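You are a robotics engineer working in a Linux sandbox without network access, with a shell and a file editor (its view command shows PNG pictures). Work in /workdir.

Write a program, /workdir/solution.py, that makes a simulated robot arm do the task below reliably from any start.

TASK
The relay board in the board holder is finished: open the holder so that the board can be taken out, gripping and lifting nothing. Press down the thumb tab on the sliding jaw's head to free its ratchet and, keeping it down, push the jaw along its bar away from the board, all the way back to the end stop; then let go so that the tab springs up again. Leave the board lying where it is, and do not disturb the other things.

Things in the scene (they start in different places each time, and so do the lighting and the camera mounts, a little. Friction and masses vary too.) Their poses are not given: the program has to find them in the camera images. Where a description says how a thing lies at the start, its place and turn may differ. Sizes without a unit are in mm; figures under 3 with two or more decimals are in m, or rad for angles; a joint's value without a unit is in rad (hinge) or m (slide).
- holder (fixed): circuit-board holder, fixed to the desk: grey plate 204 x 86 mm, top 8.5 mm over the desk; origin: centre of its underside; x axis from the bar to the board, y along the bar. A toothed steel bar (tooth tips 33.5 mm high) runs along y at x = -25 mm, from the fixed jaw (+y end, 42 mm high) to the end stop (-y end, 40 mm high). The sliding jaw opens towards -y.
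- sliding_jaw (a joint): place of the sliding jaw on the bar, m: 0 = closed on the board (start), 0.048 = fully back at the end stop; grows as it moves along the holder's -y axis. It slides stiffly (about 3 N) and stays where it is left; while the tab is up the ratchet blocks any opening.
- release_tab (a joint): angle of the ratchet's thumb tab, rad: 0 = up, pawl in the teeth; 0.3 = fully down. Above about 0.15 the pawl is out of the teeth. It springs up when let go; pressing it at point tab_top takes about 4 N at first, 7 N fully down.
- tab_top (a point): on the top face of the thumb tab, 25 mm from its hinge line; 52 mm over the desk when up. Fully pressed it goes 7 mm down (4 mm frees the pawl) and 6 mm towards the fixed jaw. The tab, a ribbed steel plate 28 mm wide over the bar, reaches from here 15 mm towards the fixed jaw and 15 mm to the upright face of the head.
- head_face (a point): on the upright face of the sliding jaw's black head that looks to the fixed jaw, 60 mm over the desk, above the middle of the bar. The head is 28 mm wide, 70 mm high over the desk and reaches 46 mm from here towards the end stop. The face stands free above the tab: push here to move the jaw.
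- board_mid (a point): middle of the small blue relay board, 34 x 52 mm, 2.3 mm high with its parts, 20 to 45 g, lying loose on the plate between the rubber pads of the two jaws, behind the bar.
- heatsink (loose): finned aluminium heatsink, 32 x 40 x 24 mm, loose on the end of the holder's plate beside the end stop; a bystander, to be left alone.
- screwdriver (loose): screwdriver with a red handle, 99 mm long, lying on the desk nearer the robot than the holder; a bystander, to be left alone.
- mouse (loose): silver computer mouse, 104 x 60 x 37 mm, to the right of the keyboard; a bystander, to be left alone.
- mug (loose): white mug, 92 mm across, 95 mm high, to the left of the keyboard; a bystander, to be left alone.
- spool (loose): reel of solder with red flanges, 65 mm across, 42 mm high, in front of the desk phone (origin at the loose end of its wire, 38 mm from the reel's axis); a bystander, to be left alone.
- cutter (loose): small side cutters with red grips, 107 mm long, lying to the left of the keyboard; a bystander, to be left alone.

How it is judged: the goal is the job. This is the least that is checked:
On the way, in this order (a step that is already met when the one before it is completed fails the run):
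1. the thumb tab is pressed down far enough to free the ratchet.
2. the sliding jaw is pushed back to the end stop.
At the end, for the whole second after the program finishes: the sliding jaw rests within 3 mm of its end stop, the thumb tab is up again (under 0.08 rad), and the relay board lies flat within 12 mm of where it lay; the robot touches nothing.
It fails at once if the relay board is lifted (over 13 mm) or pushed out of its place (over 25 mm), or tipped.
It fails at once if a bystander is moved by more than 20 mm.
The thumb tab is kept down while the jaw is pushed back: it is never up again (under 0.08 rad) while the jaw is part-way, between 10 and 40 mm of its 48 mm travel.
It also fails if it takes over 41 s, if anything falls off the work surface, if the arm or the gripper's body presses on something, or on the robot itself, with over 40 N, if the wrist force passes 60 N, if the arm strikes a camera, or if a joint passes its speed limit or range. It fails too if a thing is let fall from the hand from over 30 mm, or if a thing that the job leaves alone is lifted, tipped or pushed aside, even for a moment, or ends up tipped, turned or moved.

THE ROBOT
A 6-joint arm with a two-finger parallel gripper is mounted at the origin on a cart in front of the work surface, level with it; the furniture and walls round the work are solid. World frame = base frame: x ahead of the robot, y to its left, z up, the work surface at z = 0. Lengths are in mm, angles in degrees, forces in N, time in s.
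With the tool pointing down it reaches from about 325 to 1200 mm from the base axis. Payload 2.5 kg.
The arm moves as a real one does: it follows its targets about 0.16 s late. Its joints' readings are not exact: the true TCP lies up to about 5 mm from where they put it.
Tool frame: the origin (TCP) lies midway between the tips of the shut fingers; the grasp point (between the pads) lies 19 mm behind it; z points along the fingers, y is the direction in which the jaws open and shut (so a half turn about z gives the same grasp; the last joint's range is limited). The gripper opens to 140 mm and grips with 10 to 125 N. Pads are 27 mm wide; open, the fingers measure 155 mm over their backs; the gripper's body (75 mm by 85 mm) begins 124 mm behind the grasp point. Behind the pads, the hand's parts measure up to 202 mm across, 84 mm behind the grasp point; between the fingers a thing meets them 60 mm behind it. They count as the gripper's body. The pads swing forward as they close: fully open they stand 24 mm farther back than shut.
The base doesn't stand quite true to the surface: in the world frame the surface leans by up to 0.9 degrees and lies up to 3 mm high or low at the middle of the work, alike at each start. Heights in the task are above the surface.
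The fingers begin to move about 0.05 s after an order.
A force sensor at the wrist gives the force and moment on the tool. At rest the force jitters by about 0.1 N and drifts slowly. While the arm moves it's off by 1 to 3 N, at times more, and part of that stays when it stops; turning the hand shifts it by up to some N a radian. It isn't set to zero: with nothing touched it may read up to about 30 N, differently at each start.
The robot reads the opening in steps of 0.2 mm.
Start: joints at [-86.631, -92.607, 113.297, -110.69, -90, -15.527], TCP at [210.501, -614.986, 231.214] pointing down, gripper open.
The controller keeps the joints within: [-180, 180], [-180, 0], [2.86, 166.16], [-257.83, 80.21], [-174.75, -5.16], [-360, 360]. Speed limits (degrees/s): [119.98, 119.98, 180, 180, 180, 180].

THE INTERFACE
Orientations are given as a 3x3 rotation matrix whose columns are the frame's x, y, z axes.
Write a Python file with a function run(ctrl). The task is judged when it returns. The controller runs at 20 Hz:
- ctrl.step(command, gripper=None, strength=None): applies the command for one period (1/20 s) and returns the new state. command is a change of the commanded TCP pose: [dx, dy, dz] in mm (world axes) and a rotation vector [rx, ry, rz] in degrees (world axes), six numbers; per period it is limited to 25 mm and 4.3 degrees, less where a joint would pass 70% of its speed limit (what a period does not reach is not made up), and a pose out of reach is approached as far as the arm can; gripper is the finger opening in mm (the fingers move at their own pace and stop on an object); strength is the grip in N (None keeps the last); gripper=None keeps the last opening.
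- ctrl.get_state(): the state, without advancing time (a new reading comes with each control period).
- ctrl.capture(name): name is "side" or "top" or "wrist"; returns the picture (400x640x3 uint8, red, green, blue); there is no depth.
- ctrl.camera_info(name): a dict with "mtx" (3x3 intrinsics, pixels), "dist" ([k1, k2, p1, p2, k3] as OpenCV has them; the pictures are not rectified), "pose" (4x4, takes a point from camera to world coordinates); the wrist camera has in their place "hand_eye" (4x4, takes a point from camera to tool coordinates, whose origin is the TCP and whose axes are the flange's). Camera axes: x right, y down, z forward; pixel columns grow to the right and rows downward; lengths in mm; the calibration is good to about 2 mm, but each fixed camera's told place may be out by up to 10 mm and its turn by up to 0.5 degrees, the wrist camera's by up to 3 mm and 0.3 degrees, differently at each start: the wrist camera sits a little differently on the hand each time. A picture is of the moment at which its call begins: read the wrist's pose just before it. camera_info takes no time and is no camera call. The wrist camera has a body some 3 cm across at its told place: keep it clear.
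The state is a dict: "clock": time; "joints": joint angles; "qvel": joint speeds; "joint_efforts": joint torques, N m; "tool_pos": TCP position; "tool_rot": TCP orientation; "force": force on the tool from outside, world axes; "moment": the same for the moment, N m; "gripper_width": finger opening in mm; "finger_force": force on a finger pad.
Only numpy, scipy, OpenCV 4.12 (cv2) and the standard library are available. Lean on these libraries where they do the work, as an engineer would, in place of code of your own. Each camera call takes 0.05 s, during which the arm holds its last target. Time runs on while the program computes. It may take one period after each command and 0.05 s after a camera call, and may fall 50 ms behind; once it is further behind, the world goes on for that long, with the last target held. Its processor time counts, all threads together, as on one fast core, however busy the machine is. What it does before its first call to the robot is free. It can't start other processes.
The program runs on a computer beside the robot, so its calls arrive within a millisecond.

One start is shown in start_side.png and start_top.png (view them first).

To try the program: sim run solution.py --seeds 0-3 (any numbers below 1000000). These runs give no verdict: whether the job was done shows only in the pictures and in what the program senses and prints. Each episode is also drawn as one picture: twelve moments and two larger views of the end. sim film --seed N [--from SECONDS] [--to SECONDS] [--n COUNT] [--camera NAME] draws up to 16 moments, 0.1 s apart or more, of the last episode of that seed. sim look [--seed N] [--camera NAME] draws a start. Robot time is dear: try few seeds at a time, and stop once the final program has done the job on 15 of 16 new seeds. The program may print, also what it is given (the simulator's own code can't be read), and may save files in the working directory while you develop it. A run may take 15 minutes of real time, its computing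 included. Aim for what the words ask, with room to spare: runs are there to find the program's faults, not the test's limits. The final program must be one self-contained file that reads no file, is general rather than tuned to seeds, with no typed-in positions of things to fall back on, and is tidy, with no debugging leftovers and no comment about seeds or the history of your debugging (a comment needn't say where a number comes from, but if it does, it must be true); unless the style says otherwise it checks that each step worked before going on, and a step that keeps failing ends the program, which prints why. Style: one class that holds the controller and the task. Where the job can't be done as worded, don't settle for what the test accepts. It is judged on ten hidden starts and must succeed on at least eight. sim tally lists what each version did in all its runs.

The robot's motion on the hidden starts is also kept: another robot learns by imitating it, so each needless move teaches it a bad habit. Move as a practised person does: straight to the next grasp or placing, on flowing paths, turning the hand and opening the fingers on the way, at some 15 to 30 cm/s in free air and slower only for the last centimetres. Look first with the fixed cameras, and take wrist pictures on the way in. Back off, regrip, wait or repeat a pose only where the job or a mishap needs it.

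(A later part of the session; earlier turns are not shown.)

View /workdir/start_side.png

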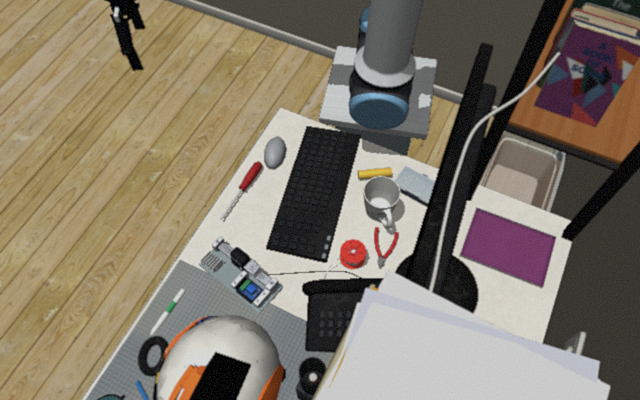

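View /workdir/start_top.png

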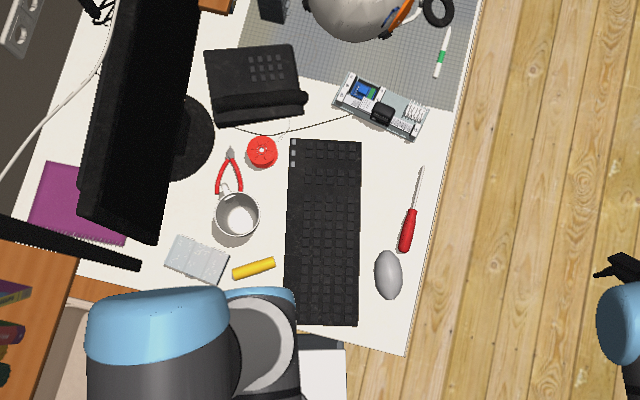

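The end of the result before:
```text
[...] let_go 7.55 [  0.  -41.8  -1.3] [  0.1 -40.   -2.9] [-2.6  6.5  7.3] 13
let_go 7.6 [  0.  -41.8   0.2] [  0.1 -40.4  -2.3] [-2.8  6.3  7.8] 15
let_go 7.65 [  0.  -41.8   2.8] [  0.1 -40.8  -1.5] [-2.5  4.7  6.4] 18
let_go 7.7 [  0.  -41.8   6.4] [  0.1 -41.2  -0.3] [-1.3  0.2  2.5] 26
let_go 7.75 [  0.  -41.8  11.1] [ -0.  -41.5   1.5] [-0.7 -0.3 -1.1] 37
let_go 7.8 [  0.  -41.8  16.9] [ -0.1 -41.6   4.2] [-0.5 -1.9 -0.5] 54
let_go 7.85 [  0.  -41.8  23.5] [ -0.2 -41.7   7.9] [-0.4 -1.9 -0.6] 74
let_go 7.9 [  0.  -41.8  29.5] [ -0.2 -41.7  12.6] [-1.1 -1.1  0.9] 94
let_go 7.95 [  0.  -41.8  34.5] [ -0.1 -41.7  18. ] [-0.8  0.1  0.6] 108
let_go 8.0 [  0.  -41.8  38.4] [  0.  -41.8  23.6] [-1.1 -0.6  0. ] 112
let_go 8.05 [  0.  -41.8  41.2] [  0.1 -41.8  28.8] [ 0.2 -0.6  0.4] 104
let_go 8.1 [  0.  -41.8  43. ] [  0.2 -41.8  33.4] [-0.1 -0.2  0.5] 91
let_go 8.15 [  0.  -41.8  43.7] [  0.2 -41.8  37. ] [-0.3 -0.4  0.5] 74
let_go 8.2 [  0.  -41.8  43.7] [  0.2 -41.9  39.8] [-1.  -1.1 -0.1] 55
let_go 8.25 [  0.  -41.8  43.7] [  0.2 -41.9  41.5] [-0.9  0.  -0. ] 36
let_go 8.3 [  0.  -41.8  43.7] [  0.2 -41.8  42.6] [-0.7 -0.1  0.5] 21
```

```bash
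cd /workdir; cat solution.py; python3 -m pyflakes solution.py 2>&1 | head; awk 'length>120' solution.py
```

```text
"""Open the circuit-board holder: press the thumb tab with the shut fingers, slide the jaw back, let go.

Lengths are in mm, forces in N, times in s. The holder's frame has y along the bar towards the fixed
jaw, x from the bar to the board, and its origin on the desk, level with the middle of the bar.
A holder pose is (x, y, z, yaw in rad).
"""
from functools import partial

import cv2
import numpy as np
from scipy.interpolate import BPoly
from scipy.optimize import least_squares
from scipy.spatial.transform import Rotation

# The holder, with its jaw closed.
TRAVEL = 48.0
TAB_TOP = np.array([-25.0, 28.5, 52.0])
BOARD_MID = np.array([13.0, 55.0, 14.0])
SCREWS = np.array([[26.4, 90.0, 31.0], [4.3, 90.0, 31.0], [-25.0, 90.0, 42.5], [-25.0, -90.0, 40.5],
                   [26.4, 15.7, 31.0], [4.3, 15.7, 31.0]])
ON_JAW = np.array([False, False, False, False, True, True])
WHITE, STEEL, GREY, BLACK, BLUE = (225,) * 3, (185,) * 3, (125, 138, 143), (30,) * 3, (25, 75, 165)
FACES = [  # x range, y range, height, colour
    ((-6, 33), (87, 93), 30, WHITE),      # fixed jaw
    ((-37, -13), (87, 93), 42, WHITE),    # its post
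    ((-2, 33), (13, 19), 30, WHITE),      # sliding jaw
    ((-37, -13), (-93, -87), 40, WHITE),  # end stop
    ((-32, -18), (50, 78), 33, STEEL),    # bar
    ((-32, -18), (-76, -48), 33, STEEL),
    ((-35, -15), (22, 41), 52, STEEL),    # tab
    ((-35, -15), (-29, 10), 68, BLACK),   # head
    ((2, 26), (44, 72), 16, BLUE),        # board
    ((6, 38), (-42, -2), 8.5, GREY),      # plate
]

# The hand.
TIP_HALF = np.array([13.5, 7.5])  # half size of the shut fingertips along tool x and y
TOOL_DOWN = np.diag([1.0, -1.0, -1.0])  # in the holder's frame: the tips' long side lies across the tab
GRIP = 60.0

# Motion.
PERIOD = 0.05
MAX_STEP, MAX_TURN = 24.0, 4.0  # per period, mm and degrees
AIR_SPEED, SLIDE_SPEED, TOUCH_SPEED, CREEP_SPEED = 270.0, 70.0, 20.0, 7.0
ACCELERATION, LANDING = 450.0, 260.0  # LANDING: the gentler braking above the tab, for a sharp picture
UP = np.array([0.0, 0.0, 1.0])
TAB_ARC = np.array([0.0, 0.55, -1.0])  # pressing follows the tab's top towards the fixed jaw
RELEASE_ARC = np.array([0.0, -0.75, 1.0])  # rising leans a little more, which holds the jaw at the stop
ENTRY = 9.0  # height over the tab from which it is felt for
PRESS_DEPTH = 6.5
FREE_FORCE, TOUCH_FORCE, STOP_FORCE, JAM_FORCE, MAX_FORCE = 1.5, 2.2, 6.5, 11.0, 35.0


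class TaskError(Exception):
    """A step did not work."""


def yaw_matrix(yaw):
    c, s = np.cos(yaw), np.sin(yaw)
    return np.array([[c, -s, 0.0], [s, c, 0.0], [0.0, 0.0, 1.0]])


def to_world(pose, points):
    return np.asarray(points) @ yaw_matrix(pose[3]).T + pose[:3]


def smoothstep(u):
    u = np.clip(u, 0.0, 1.0)
    return u * u * (3 - 2 * u)


def timed_curve(controls, top_speed, start_speed=0.0, end_speed=0.0, braking=ACCELERATION):
    """Points of a Bezier curve, one for each period, run through with limited speed and acceleration."""
    points = BPoly(np.array(controls)[:, None], [0, 1])(np.linspace(0, 1, 300))
    steps = np.linalg.norm(np.diff(points, axis=0), axis=1)
    done = np.cumsum(steps) - steps / 2
    speed = np.minimum(top_speed, np.sqrt(np.minimum(start_speed ** 2 + 2 * ACCELERATION * done,
                                                     end_speed ** 2 + 2 * braking * (steps.sum() - done))))
    times = np.append(0.0, np.cumsum(steps / speed))
    ticks = np.linspace(0, times[-1], int(np.ceil(times[-1] / PERIOD)) + 1)[1:]
    return np.column_stack([np.interp(ticks, times, column) for column in points.T])


def project(info, camera, points):
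    """Pixels of points (..., 3) seen by a camera at the 4x4 pose `camera`."""
    local = (points - camera[:3, 3]) @ camera[:3, :3]
    flat = local[..., :2] / local[..., 2:]
    flat = flat * (1 + info["dist"][0] * (flat ** 2).sum(-1, keepdims=True))
    return flat * np.diag(info["mtx"])[:2] + info["mtx"][:2, 2]


def pixel_on_plane(info, camera, pixel, z):
    """The point at height z that is seen at the pixel."""
    flat = cv2.undistortPoints(np.array([[pixel]], float), info["mtx"], info["dist"]).ravel()
    ray = camera[:3, :3] @ np.append(flat, 1.0)
    return camera[:3, 3] + ray * (z - camera[2, 3]) / ray[2]


def sample(image, pixels):
    """Image values at an (n, m, 2) array of pixels."""
    return cv2.remap(image, pixels.astype(np.float32), None, cv2.INTER_LINEAR)


def placements(pose, points, pivot, shifts, turns):
    """Poses near `pose`, turned about the holder point `pivot` and shifted, and the points at each."""
    offsets = np.array([(dx, dy, 0.0, 0.0) for dx in shifts for dy in shifts])
    anchor = to_world(pose, pivot)
    poses, placed = [], []
    for yaw in pose[3] + np.radians(turns):
        turned = np.append(anchor - yaw_matrix(yaw) @ pivot, yaw)
        poses.append(turned + offsets)
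        placed.append(to_world(turned, points) + offsets[:, None, :3])
    return np.concatenate(poses), np.concatenate(placed)


def match_faces(image, info, camera, pose, shifts, turns):
    """The best (correlation, pose) of the closed holder's coloured faces among placements near `pose`."""
    points = np.array([(x, y, z) for xs, ys, z, _ in FACES
                       for x in np.linspace(*xs, 4) for y in np.linspace(*ys, 3)])
    colours = np.repeat([face[3] for face in FACES], 4 * 3, axis=0).astype(np.float32).ravel()
    colours -= colours.mean()
    poses, placed = placements(pose, points, BOARD_MID, shifts, turns)
    seen = sample(image, project(info, camera, placed)).reshape(len(poses), -1).astype(np.float32)
    seen -= seen.mean(1, keepdims=True)
    scores = seen @ colours / (np.linalg.norm(seen, axis=1) * np.linalg.norm(colours) + 1e-6)
    return scores.max(), poses[scores.argmax()]


def match_holder(image, info):
    """The best (correlation, pose) of the holder round any board-sized blue patch of a fixed camera's picture."""
    camera = info["pose"]
    search = partial(match_faces, cv2.GaussianBlur(image, (0, 0), 0.8), info, camera)
    blue = cv2.inRange(cv2.cvtColor(image, cv2.COLOR_RGB2HSV), (100, 120, 60), (120, 255, 255))
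    blue = cv2.morphologyEx(blue, cv2.MORPH_CLOSE, np.ones((3, 3), np.uint8))
    _, _, stats, centres = cv2.connectedComponentsWithStats(blue)
    found = []
    for area, centre in zip(stats[1:, cv2.CC_STAT_AREA], centres[1:]):
        if 40 < area < 800:
            board = pixel_on_plane(info, camera, centre, BOARD_MID[2])
            found.append(search(np.append(board - BOARD_MID, 0.0), [-8, 0, 8], np.arange(0, 360, 6)))
    if not found:
        return 0.0, None
    _, pose = max(found, key=lambda match: match[0])
    _, pose = search(pose, np.arange(-9, 10, 3), np.arange(-9, 10, 3))
    return search(pose, np.arange(-2, 3), np.arange(-2, 3))


def dot_map(image, radius):
    """How much darker (log ratio, so that shadows matter little) small spots are than their surroundings.

    Spots are compared only with what lies `radius` above and below them, along the jaws' narrow tops:
    that contrast survives the blur of the moving camera.
    """
    level = np.log(cv2.GaussianBlur(image[..., 1].astype(np.float32), (0, 0), 0.8) + 25)
    reach = int(round(radius))
    ends = np.zeros((2 * reach + 1, 3), np.uint8)
    ends[[0, -1]] = 1
    dark = np.maximum(cv2.erode(level, ends) - level, 0)
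    lines = cv2.morphologyEx(cv2.dilate(dark, np.ones((3, 1), np.uint8)), cv2.MORPH_OPEN,
                             np.ones((1, 4 * reach + 1), np.uint8))
    return np.maximum(dark - lines, 0)


def dot_near(dots, pixel, reach):
    """Centre of the strongest dot within `reach` of the pixel, or None."""
    u, v = np.round(pixel).astype(int)
    edge = reach + 2
    if not (edge <= u < dots.shape[1] - edge and edge <= v < dots.shape[0] - edge):
        return None
    _, peak, _, at = cv2.minMaxLoc(dots[v - reach:v + reach + 1, u - reach:u + reach + 1])
    if peak < 0.05:
        return None
    u, v = u - reach + at[0], v - reach + at[1]
    m = cv2.moments(np.maximum(dots[v - 2:v + 3, u - 2:u + 3] - 0.7 * peak, 0))
    return np.array([u - 2 + m["m10"] / m["m00"], v - 2 + m["m01"] / m["m00"]])


def screw_dots(image, info, camera, pose):
    distance = np.linalg.norm(to_world(pose, TAB_TOP) - camera[:3, 3])
    return dot_map(image, 4.6 * info["mtx"][0, 0] / distance)


def fit_screws(image, info, camera, pose):
    """The holder pose, within some mm of `pose`, that puts the screws on dots of a wrist picture, or None."""
    dots = screw_dots(image, info, camera, pose)
    poses, placed = placements(pose, SCREWS, TAB_TOP, np.arange(-6, 7), np.arange(-3, 3.1, 0.5))
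    wide = cv2.dilate(np.minimum(dots, 0.12), np.ones((3, 3), np.uint8))
    start = poses[sample(wide, project(info, camera, placed)).sum(1).argmax()]
    seen = [dot_near(dots, pixel, 3) for pixel in project(info, camera, to_world(start, SCREWS))]
    used = [i for i, pixel in enumerate(seen) if pixel is not None]
    while len(used) >= 4:
        def misfit(p):
            errors = project(info, camera, to_world(p, SCREWS[used])) - [seen[i] for i in used]
            return np.append(errors, 0.05 * (p[2] - pose[2]))
        fit = least_squares(misfit, start, method="lm")
        errors = np.linalg.norm(fit.fun[:-1].reshape(-1, 2), axis=1)
        if errors.max() < 1.0:
            return fit.x
        used.pop(errors.argmax())
    return None


def camera_slip(image, info):
    """Shift of the wrist camera on the hand, from where it sees the shut fingertips, or None."""
    tip = np.array([TIP_HALF[0], 0.0, 0.0])
    u, v = np.round(project(info, info["hand_eye"], tip)).astype(int)
    patch = cv2.GaussianBlur(image[v - 12:v + 16, u - 24:u + 25].max(2), (3, 3), 0).astype(float)
    finger, ground = np.median(patch[-4:, 22:27]), np.percentile(patch[:, [0, -1]], 20)
    if ground < finger + 30:
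        return None
    dark = np.clip(2 * (finger + ground - 2 * patch) / (ground - finger) + 0.5, 0, 1)
    top = len(dark) - dark[:, 22:27].sum(0).mean() - 0.5
    rows = dark[int(top) + 3:int(top) + 7]
    width = 2 * TIP_HALF[1] * info["mtx"][0, 0] / np.linalg.norm(tip - info["hand_eye"][:3, 3])
    if len(rows) < 4 or np.abs(rows.sum(1) - width).max() > 2.5:
        return None
    middle = np.average(np.arange(rows.shape[1]), weights=rows.sum(0))
    slip = tip - pixel_on_plane(info, info["hand_eye"], (u - 24 + middle, v - 12 + top), 0.0)
    return slip if np.linalg.norm(slip) < 7 else None


class HolderOpener:
    """Holds the controller and does the task."""

    def __init__(self, ctrl):
        self.ctrl = ctrl
        self.state = ctrl.get_state()
        self.target = self.state["tool_pos"].copy()
        self.target_rot = self.state["tool_rot"].copy()
        self.wrist = ctrl.camera_info("wrist")
        self.slips = []        # measured shifts of the wrist camera on the hand
        self.pose = None       # of the holder
        self.located = False   # whether the wrist camera has confirmed that pose
        self.opening = 0.0     # of the sliding jaw
        self.tare = None       # force reading with nothing touched
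        self.tab_height = None  # TCP height at which the fingers meet the raised tab

    def run(self):
        try:
            self.find_holder()
            for _ in range(3):
                self.approach()
                try:
                    self.press_tab()
                    self.slide_jaw()
                finally:
                    tab_rose = self.let_go()
                if self.jaw_at_stop() and tab_rose:
                    print("The holder is open.")
                    return
            raise TaskError("the jaw does not stay at the end stop with its tab up")
        except TaskError as error:
            print(f"Stopped: {error}.")

    # Moving and sensing

    def command(self, position, rotation=None):
        """Command one period towards a pose, with the fingers shut."""
        move = position - self.target
        move *= MAX_STEP / max(np.linalg.norm(move), MAX_STEP)
        turn = np.zeros(3)
        if rotation is not None:
            turn = Rotation.from_matrix(rotation @ self.target_rot.T).as_rotvec(degrees=True)
            turn *= MAX_TURN / max(np.linalg.norm(turn), MAX_TURN)
        self.state = self.ctrl.step(np.append(move, turn), gripper=0.0, strength=GRIP)
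        self.target = self.target + move
        self.target_rot = Rotation.from_rotvec(turn, degrees=True).as_matrix() @ self.target_rot

    def along(self, vector):
        """A vector of the holder's frame in world axes."""
        return yaw_matrix(self.pose[3]) @ vector

    def load(self):
        """Force on the fingers in the holder's axes."""
        return (self.state["force"] - self.tare) @ yaw_matrix(self.pose[3])

    def check_load(self):
        if np.linalg.norm(self.load()) > MAX_FORCE:
            raise TaskError("the fingers press on something hard")

    def wrist_picture(self):
        """A wrist picture and the camera's pose for it."""
        state = self.ctrl.get_state()
        image = self.ctrl.capture("wrist")
        slip = camera_slip(image, self.wrist)
        if slip is not None:
            self.slips.append(slip)
        tool = np.eye(4)
        tool[:3, :3], tool[:3, 3] = state["tool_rot"], state["tool_pos"]
        if self.slips:
            tool[:3, 3] += state["tool_rot"] @ np.median(self.slips, axis=0)
        return image, tool @ self.wrist["hand_eye"]

    def find_holder(self):
        """Find the holder roughly with the top camera, or failing that with the side camera."""
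        for name in ("top", "side") * 2:
            score, self.pose = match_holder(self.ctrl.capture(name), self.ctrl.camera_info(name))
            if score > 0.82:
                return
        raise TaskError("the fixed cameras do not show the holder")

    def look_at_faces(self):
        """Correct the holder's pose to a few mm from a wrist picture, which may be blurred."""
        image, camera = self.wrist_picture()
        search = partial(match_faces, cv2.GaussianBlur(image, (0, 0), 2.0), self.wrist, camera)
        _, pose = search(self.pose, np.arange(-27, 28, 3), [-2, 0, 2])
        _, self.pose = search(pose, np.arange(-2, 3), [-1, 0, 1])

    def look_at_screws(self):
        """Settle the holder's pose from its screws in a sharp wrist picture, if they are found."""
        image, camera = self.wrist_picture()
        pose = fit_screws(image, self.wrist, camera, self.pose)
        if pose is not None:
            self.pose, self.located = pose, True

    def entry_point(self):
        """Where the press begins. It leads to the tips' rear edge on tab_top, for a long lever."""
        return to_world(self.pose, TAB_TOP + [0.0, TIP_HALF[1] - self.opening, 0.0] - ENTRY * TAB_ARC)

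    # The steps

    def approach(self):
        """Sweep to just above the tab, shutting and turning the hand and looking on the way."""
        goal, start_rot = self.entry_point(), self.target_rot
        over = goal + 0.6 * (self.target[2] - goal[2]) * UP
        bend = over + 0.1 * (self.target - over)
        path = timed_curve([self.target, bend, over, goal], AIR_SPEED, end_speed=TOUCH_SPEED, braking=LANDING)
        looks = [(190.0, self.look_at_faces), (62.0, self.look_at_screws), (48.0, self.look_at_screws)]
        shift = np.zeros(3)
        began = self.ctrl.get_state()["clock"]
        index = 0
        while index < len(path) - 1:
            index = min(round((self.ctrl.get_state()["clock"] - began) / PERIOD), len(path) - 1)
            shift += 0.25 * (self.entry_point() - goal - shift)
            turn = Rotation.from_matrix(self.along(TOOL_DOWN) @ start_rot.T).as_rotvec()
            share = smoothstep((index + 1) / (0.8 * len(path)))
            self.command(path[index] + shift, Rotation.from_rotvec(share * turn).as_matrix() @ start_rot)
            if not self.located and np.linalg.norm(self.state["tool_pos"] - self.entry_point()) < looks[0][0]:
                looks.pop(0)[1]()
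                if not (looks or self.located):
                    break
        if not self.located:
            self.search_for_screws()
            self.approach()
        if self.state["gripper_width"] > 2:
            raise TaskError("the fingers did not shut")

    def search_for_screws(self):
        """Look from beside the holder, where the hand's shadow falls elsewhere."""
        for view in ([-70.0, 0.0, 70.0], [-70.0, -70.0, 70.0], [-70.0, 50.0, 70.0]):
            goal = to_world(self.pose, TAB_TOP + view)
            for point in timed_curve([self.target, np.append(self.target[:2], goal[2]), goal], AIR_SPEED):
                self.command(point)
            self.look_at_faces()
            self.look_at_screws()
            if self.located:
                return
        raise TaskError("the wrist camera does not show the holder's screws")

    def press_tab(self):
        """Go down along the tab's arc until it is felt, and on until the pawl is well out of the teeth."""
        expected = self.pose[2] + TAB_TOP[2]
        free = [self.state["force"]]
        self.tab_height = None
        while True:
            self.tare = np.median(free[-5:], axis=0)
            floor = expected - 12 if self.tab_height is None else self.tab_height - PRESS_DEPTH
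            drop = min(TOUCH_SPEED * PERIOD, self.target[2] - floor)
            if drop < 0.01:
                break
            before = self.state["tool_pos"][2]
            self.command(self.target + drop * self.along(TAB_ARC), self.along(TOOL_DOWN))
            self.check_load()
            height = self.state["tool_pos"][2]
            threshold = TOUCH_FORCE if self.tab_height is None else FREE_FORCE
            if self.load()[2] < threshold or height > expected + ENTRY:
                free.append(self.state["force"])
                self.tab_height = None
            elif self.tab_height is None:
                self.tab_height = (before + height) / 2
        if self.tab_height is None:
            raise TaskError("the thumb tab was not felt where it was seen")

    def slide_jaw(self):
        """Keeping the tab down, push the jaw back; creep over the last bit until the end stop is felt."""
        back = self.along([0.0, -1.0, 0.0])
        stop = self.target @ back + TRAVEL - self.opening
        for _ in range(3):
            self.push(back, stop)
            if self.state["tool_pos"] @ back > stop - 4:
                return
            # Stuck short of the stop: ease off and press deeper in case the pawl still catches.
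            self.command(self.target - back * ((self.target - self.state["tool_pos"]) @ back + 1) - 0.7 * UP)
            for _ in range(5):
                self.command(self.target)
        raise TaskError("the jaw sticks before the end stop")

    def push(self, back, stop):
        """Push along `back` until the jaw resists; the TCP is expected to get to `stop` on that axis."""
        brisk = stop - 0.5 - self.target @ back
        if brisk > 1:
            for point in timed_curve([self.target, self.target + brisk * back], SLIDE_SPEED, end_speed=CREEP_SPEED):
                self.command(point)
                self.check_load()
                if self.load()[1] > JAM_FORCE:
                    return
        while self.target @ back < stop + 20:  # should the tips slip on the tab, they meet the head's face
            self.command(self.target + CREEP_SPEED * PERIOD * back)
            self.check_load()
            arrived = self.state["tool_pos"] @ back > stop - 2
            if self.load()[1] > (STOP_FORCE if arrived else JAM_FORCE):
                return
        raise TaskError("the end stop was not felt")

    def let_go(self):
        """Rise along the tab's arc, so as not to drag the jaw shut, and clear; returns whether the tab followed."""
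        back = self.along([0.0, -1.0, 0.0])
        start = self.target - back * max((self.target - self.state["tool_pos"]) @ back, 0.0)
        rise = self.along(RELEASE_ARC) * PRESS_DEPTH
        path = [start + share * rise for share in np.linspace(0, 1, 6)[1:]]
        path += list(timed_curve([path[-1], path[-1] + 45 * UP], AIR_SPEED, start_speed=TOUCH_SPEED))
        parted = None
        for point in path + 3 * path[-1:]:
            self.command(point)
            if parted is None and self.load()[2] < TOUCH_FORCE:
                parted = self.state["tool_pos"][2]
        return None not in (parted, self.tab_height) and parted > self.tab_height - 1.5

    def jaw_at_stop(self):
        """Measure the opening from the screws of both jaws in a wrist picture."""
        image, camera = self.wrist_picture()
        dots = screw_dots(image, self.wrist, camera, self.pose)
        screws = SCREWS - np.outer(ON_JAW, [0.0, TRAVEL, 0.0])
        fixed, moved = [], []  # (y, how far along y from there the screw is seen)
        for screw, world, on_jaw in zip(screws, to_world(self.pose, screws), ON_JAW):
            pixel = dot_near(dots, project(self.wrist, camera, world), 6 if on_jaw else 4)
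            if pixel is not None:
                offset = (pixel_on_plane(self.wrist, camera, pixel, world[2]) - world) @ yaw_matrix(self.pose[3])
                if abs(offset[0]) < 2.5:
                    (moved if on_jaw else fixed).append((screw[1], offset[1]))
        if not (fixed and moved):
            print("The jaws' screws are not seen; the end stop was only felt.")
            self.opening = TRAVEL
        else:
            y, short = np.mean(moved, axis=0)
            self.opening = TRAVEL - short + np.interp(y, *np.transpose(sorted(fixed)))
            print(f"The jaw is seen {self.opening:.1f} mm open.")
        return self.opening > TRAVEL - 2


def run(ctrl):
    HolderOpener(ctrl).run()
```

```bash
cd /workdir; python3 - <<'E'
s=open('solution.py').read()
def r(a,b):
    global s
    assert s.count(a)==1,a
    s=s.replace(a,b)
r('''            threshold = TOUCH_FORCE if self.tab_height is None else FREE_FORCE
            if self.load()[2] < threshold or height > expected + ENTRY:
                free.append(self.state["force"])
                self.tab_height = None
            elif self.tab_height is None:
''','''            if self.load()[2] < FREE_FORCE or height > expected + ENTRY:
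                free.append(self.state["force"])
                self.tab_height = None
            elif self.tab_height is None and self.load()[2] > TOUCH_FORCE:
''')
r('''        """Find the holder roughly with the top camera, or failing that with the side camera."""
        for name in ("top", "side") * 2:
            score, self.pose = match_holder(self.ctrl.capture(name), self.ctrl.camera_info(name))
            if score > 0.82:
                return
        raise TaskError("the fixed cameras do not show the holder")
''','''        """Find the holder roughly with the top camera; if the match is doubtful, ask the side camera too."""
        best = 0.0
        for name in ("top", "side"):
            score, pose = match_holder(self.ctrl.capture(name), self.ctrl.camera_info(name))
            if score > best:
                best, self.pose = score, pose
            if best > 0.85:
                break
        if best < 0.7:
            raise TaskError("the fixed cameras do not show the holder")
''')
r('''        self.slips = []        # measured shifts of the wrist camera on the hand
        self.pose = None       # of the holder
        self.located = False   # whether the wrist camera has confirmed that pose
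        self.opening = 0.0     # of the sliding jaw
        self.tare = None       # force''','''        self.slips = []         # measured shifts of the wrist camera on the hand
        self.pose = None        # of the holder
        self.located = False    # whether the wrist camera has confirmed that pose
        self.opening = 0.0      # of the sliding jaw
        self.tare = None        # force''')
open('solution.py','w').write(s)
E
sim run solution.py --seeds 100-107
```

```text
seed 100: ran (7.3 s)
  peaks (forces smoothed over 0.04 s; joint_speed as a share of its limit): {'wrist_N': 14.43, 'joint_speed': 0.24}
  printed:
    The jaw is seen 48.3 mm open.
    The holder is open.
seed 101: ran (7.45 s)
  peaks (forces smoothed over 0.04 s; joint_speed as a share of its limit): {'wrist_N': 14.44, 'joint_speed': 0.22}
  printed:
    The jaw is seen 48.3 mm open.
    The holder is open.
seed 102: ran (7.45 s)
  peaks (forces smoothed over 0.04 s; joint_speed as a share of its limit): {'wrist_N': 14.2, 'joint_speed': 0.22}
  printed:
    The jaw is seen 48.4 mm open.
    The holder is open.
seed 103: ran (7.5 s)
  peaks (forces smoothed over 0.04 s; joint_speed as a share of its limit): {'wrist_N': 14.47, 'joint_speed': 0.22}
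  printed:
    The jaw is seen 48.2 mm open.
    The holder is open.
seed 104: ran (7.5 s)
  peaks (forces smoothed over 0.04 s; joint_speed as a share of its limit): {'wrist_N': 13.28, 'joint_speed': 0.22}
  printed:
    The jaw is seen 48.3 mm open.
    The holder is open.
seed 105: ran (7.5 s)
  peaks (forces smoothed over 0.04 s; joint_speed as a share of its limit): {'wrist_N': 13.56, 'joint_speed': 0.22}
  printed:
    The jaw is seen 48.1 mm open.
    The holder is open.
seed 106: ran (7.5 s)
  peaks (forces smoothed over 0.04 s; joint_speed as a share of its limit): {'wrist_N': 14.51, 'joint_speed': 0.22}
  printed:
    The jaw is seen 48.5 mm open.
    The holder is open.
seed 107: ran (7.5 s)
  peaks (forces smoothed over 0.04 s; joint_speed as a share of its limit): {'wrist_N': 15.3, 'joint_speed': 0.22}
  printed:
    The jaw is seen 48.4 mm open.
    The holder is open.
seed 100 drawn, picture: /workdir/pics/film_35_100.png
seed 101 drawn, picture: /workdir/pics/film_35_101.png
seed 102 drawn, picture: /workdir/pics/film_35_102.png
seed 103 drawn, picture: /workdir/pics/film_35_103.png
seed 104 drawn, picture: /workdir/pics/film_35_104.png
seed 105 drawn, picture: /workdir/pics/film_35_105.png
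seed 106 drawn, picture: /workdir/pics/film_35_106.png
seed 107 drawn, picture: /workdir/pics/film_35_107.png
8 run
```

```bash
cd /workdir; sim run solution.py --seeds 108-115 | grep -v drawn; python3 - <<'E'
import cv2,glob,numpy as np
I=[]
for s in range(100,116):
    a=cv2.imread(glob.glob(f'pics/film_*_{s}.png')[0]);c=cv2.resize(a[775:1005,130:450],None,fx=1.5,fy=1.5,interpolation=cv2.INTER_CUBIC)
    cv2.putText(c,str(s),(5,20),0,.7,(0,0,255),2);I.append(c)
cv2.imwrite('w.png',np.vstack([np.hstack(I[i:i+4]) for i in range(0,16,4)]))
E
sim film --seed 108 --from 2.6 --to 6.6 --n 12 --camera wrist; sim tally
```

View /workdir/w.png

```text
seed 108: ran (7.45 s)
  peaks (forces smoothed over 0.04 s; joint_speed as a share of its limit): {'wrist_N': 14.5, 'joint_speed': 0.21}
  printed:
    The jaw is seen 48.4 mm open.
    The holder is open.
seed 109: ran (7.6 s)
  peaks (forces smoothed over 0.04 s; joint_speed as a share of its limit): {'wrist_N': 13.07, 'joint_speed': 0.22}
  printed:
    The jaw is seen 48.4 mm open.
    The holder is open.
seed 110: ran (7.55 s)
  peaks (forces smoothed over 0.04 s; joint_speed as a share of its limit): {'wrist_N': 15.12, 'joint_speed': 0.24}
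  printed:
    The jaw is seen 48.3 mm open.
    The holder is open.
seed 111: ran (7.5 s)
  peaks (forces smoothed over 0.04 s; joint_speed as a share of its limit): {'wrist_N': 13.91, 'joint_speed': 0.22}
  printed:
    The jaw is seen 48.1 mm open.
    The holder is open.
seed 112: ran (7.5 s)
  peaks (forces smoothed over 0.04 s; joint_speed as a share of its limit): {'wrist_N': 13.42, 'joint_speed': 0.22}
  printed:
    The jaw is seen 48.6 mm open.
    The holder is open.
seed 113: ran (7.5 s)
  peaks (forces smoothed over 0.04 s; joint_speed as a share of its limit): {'wrist_N': 14.55, 'joint_speed': 0.21}
  printed:
    The jaw is seen 48.2 mm open.
    The holder is open.
seed 114: ran (7.3 s)
  peaks (forces smoothed over 0.04 s; joint_speed as a share of its limit): {'wrist_N': 13.94, 'joint_speed': 0.25}
  printed:
    The jaw is seen 48.1 mm open.
    The holder is open.
seed 115: ran (7.3 s)
  peaks (forces smoothed over 0.04 s; joint_speed as a share of its limit): {'wrist_N': 14.61, 'joint_speed': 0.21}
  printed:
    The jaw is seen 48.5 mm open.
    The holder is open.
8 run
picture: /workdir/pics/part_1_108.png
version 1, probe0.py: 10 runs, on seeds 0-9; peak wrist force 0 N, highest fall 0 mm, largest shift of a thing to be left alone 0 mm
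version 2, probe1.py: 1 runs, on seeds 0; peak wrist force 2 N, highest fall 0 mm, largest shift of a thing to be left alone 0 mm
version 3, probe2.py: 1 runs, on seeds 0; peak wrist force 22 N, highest fall 0 mm, largest shift of a thing to be left alone 0 mm
version 4, dbg.py: 1 runs, on seeds 2; peak wrist force 12 N, highest fall 0 mm, largest shift of a thing to be left alone 0 mm
version 5, probe3.py: 1 runs, on seeds 2; peak wrist force 29 N, highest fall 0 mm, largest shift of a thing to be left alone 0 mm
version 6, dbg.py: 6 runs, on seeds 10-15; peak wrist force 16 N, highest fall 0 mm, largest shift of a thing to be left alone 0 mm
version 7, dbg.py: 2 runs, on seeds 11,15; peak wrist force 12 N, highest fall 0 mm, largest shift of a thing to be left alone 0 mm
version 8, dbg.py: 4 runs, on seeds 20-23; peak wrist force 15 N, highest fall 0 mm, largest shift of a thing to be left alone 0 mm
version 9, mis.py: 1 runs, on seeds 3; peak wrist force 21 N, highest fall 0 mm, largest shift of a thing to be left alone 0 mm
version 10, solution.py as it stands: 16 runs, on seeds 100-115; peak wrist force 15 N, highest fall 0 mm, largest shift of a thing to be left alone 0 mm
```

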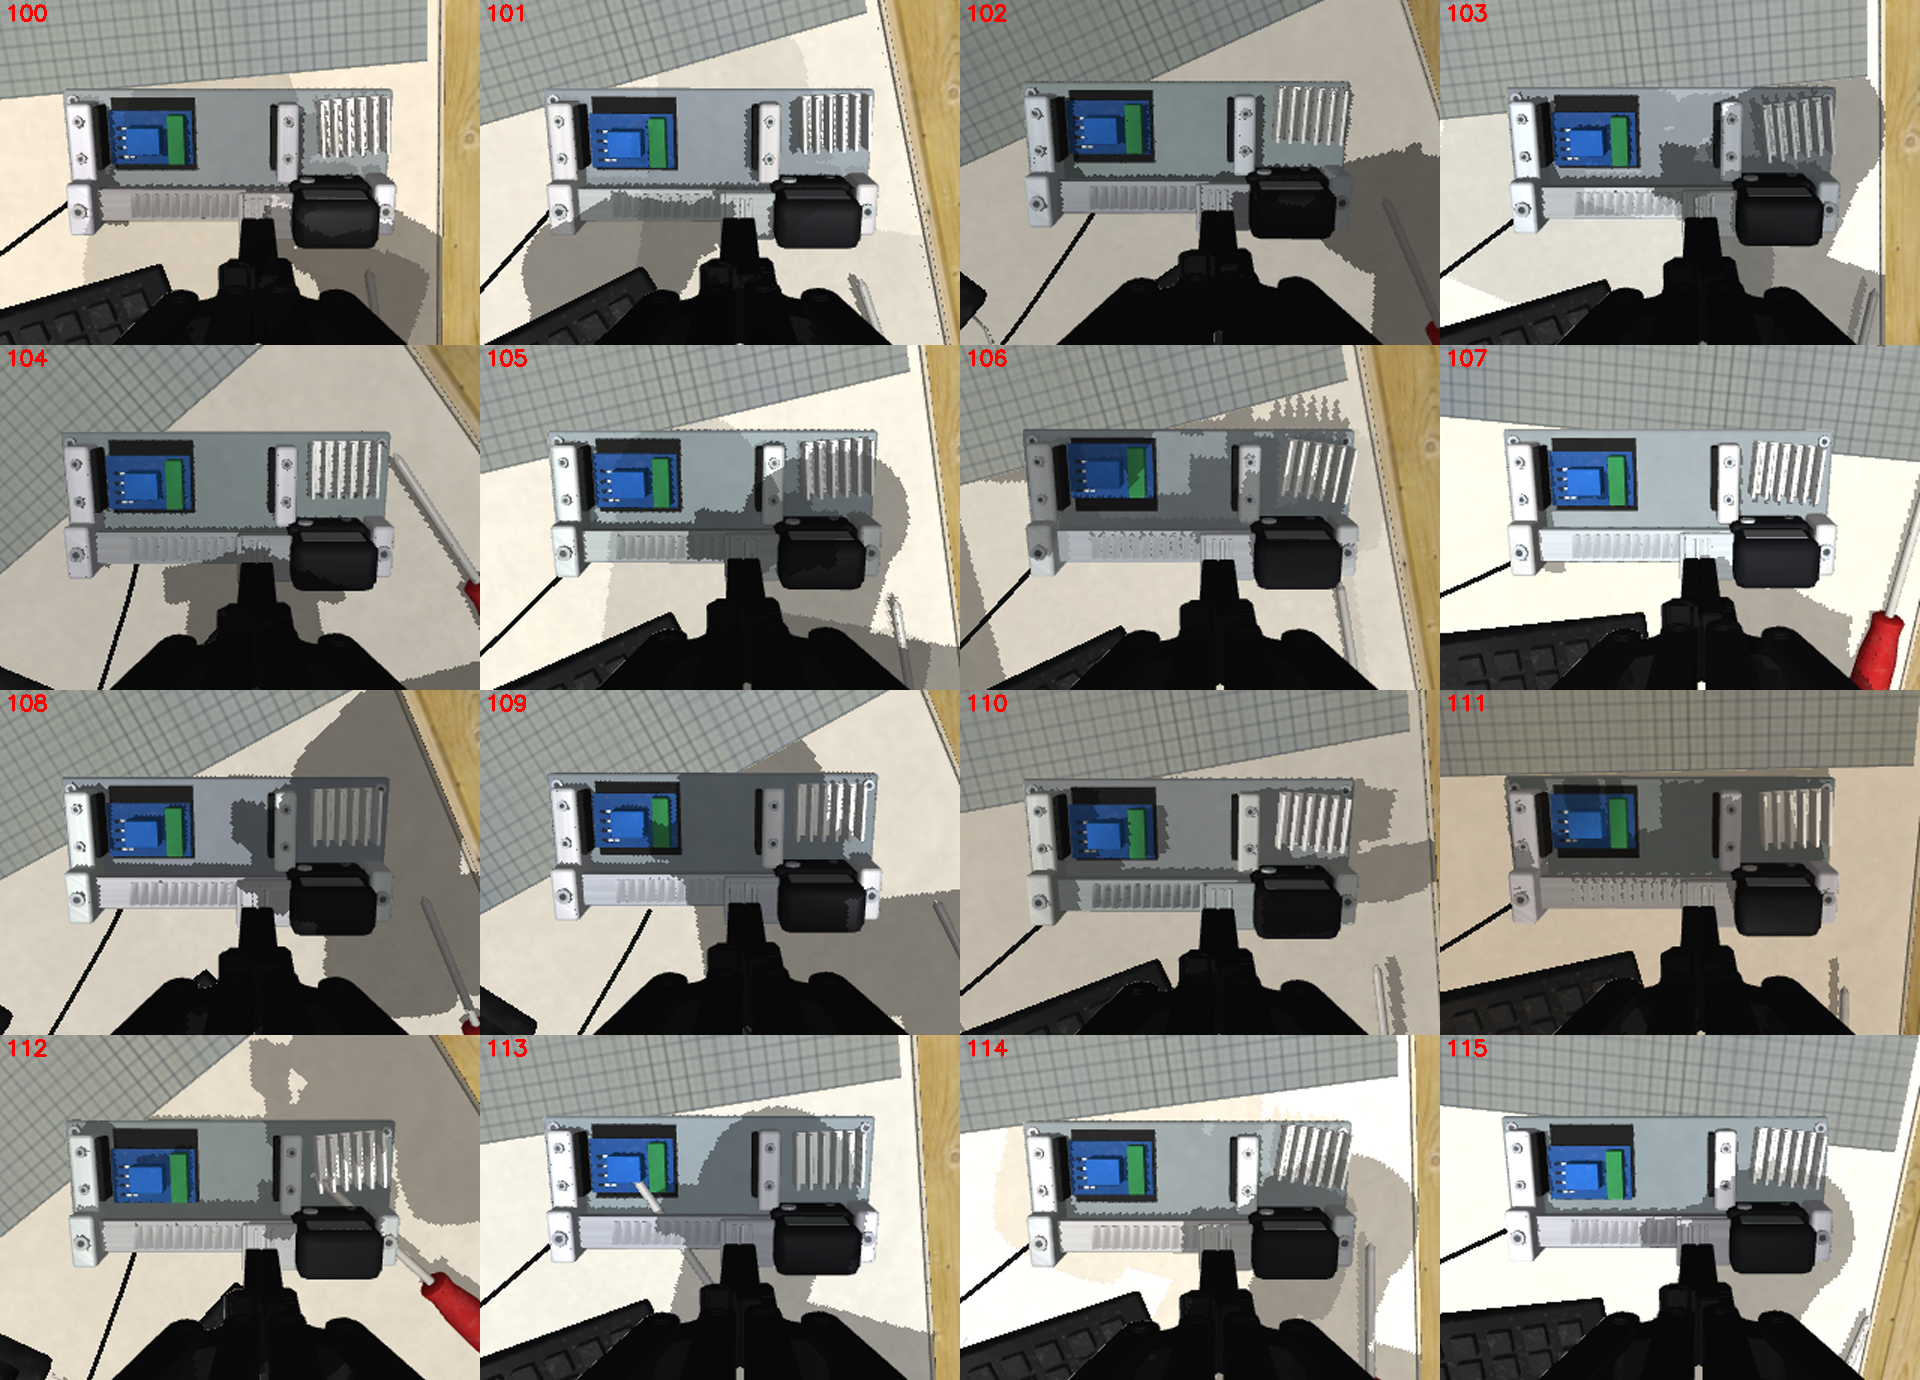

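View /workdir/pics/part_1_108.png

```bash
cd /workdir; mkdir -p dev; mv probe*.py dbg*.py mis.py old.py vis.py v.py t.py show.py common.py data T.png S.png z.png w.png dev/; rm -rf __pycache__; ls; sim tally solution.py
```

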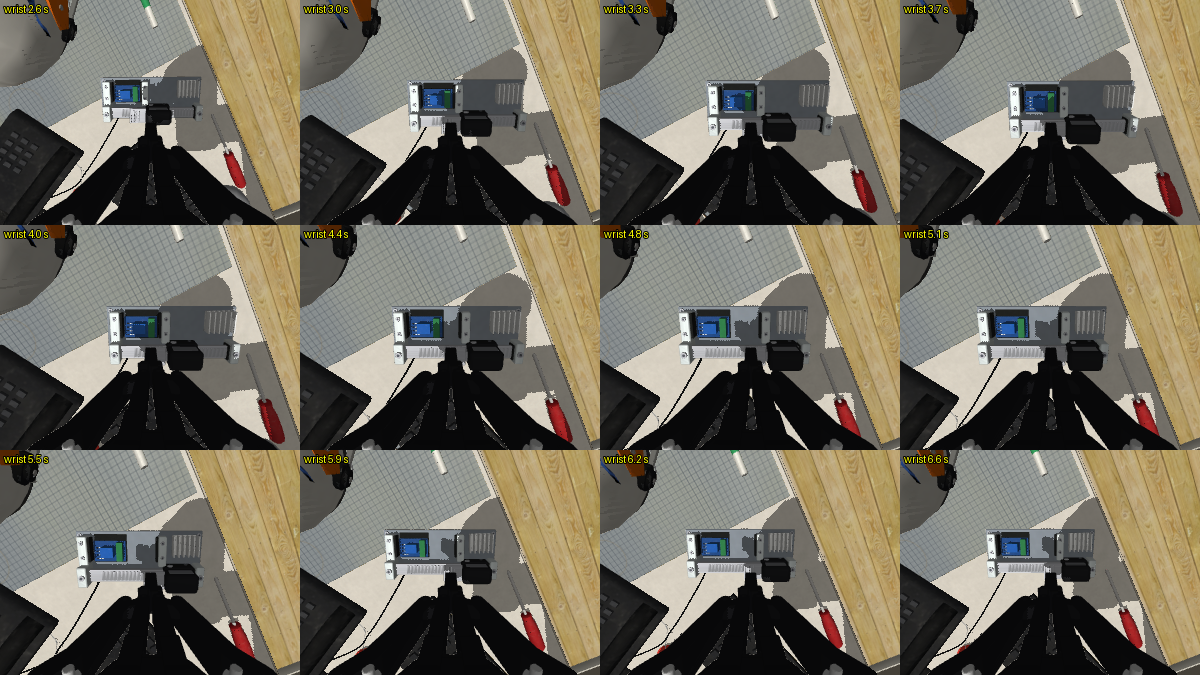

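```text
dev
pics
solution.py
start_side.png
start_top.png
version 1, probe0.py: 10 runs, on seeds 0-9; peak wrist force 0 N, highest fall 0 mm, largest shift of a thing to be left alone 0 mm
version 2, probe1.py: 1 runs, on seeds 0; peak wrist force 2 N, highest fall 0 mm, largest shift of a thing to be left alone 0 mm
version 3, probe2.py: 1 runs, on seeds 0; peak wrist force 22 N, highest fall 0 mm, largest shift of a thing to be left alone 0 mm
version 4, dbg.py: 1 runs, on seeds 2; peak wrist force 12 N, highest fall 0 mm, largest shift of a thing to be left alone 0 mm
version 5, probe3.py: 1 runs, on seeds 2; peak wrist force 29 N, highest fall 0 mm, largest shift of a thing to be left alone 0 mm
version 6, dbg.py: 6 runs, on seeds 10-15; peak wrist force 16 N, highest fall 0 mm, largest shift of a thing to be left alone 0 mm
version 7, dbg.py: 2 runs, on seeds 11,15; peak wrist force 12 N, highest fall 0 mm, largest shift of a thing to be left alone 0 mm
version 8, dbg.py: 4 runs, on seeds 20-23; peak wrist force 15 N, highest fall 0 mm, largest shift of a thing to be left alone 0 mm
version 9, mis.py: 1 runs, on seeds 3; peak wrist force 21 N, highest fall 0 mm, largest shift of a thing to be left alone 0 mm
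version 10, solution.py as it stands: 16 runs, on seeds 100-115; peak wrist force 15 N, highest fall 0 mm, largest shift of a thing to be left alone 0 mm
```

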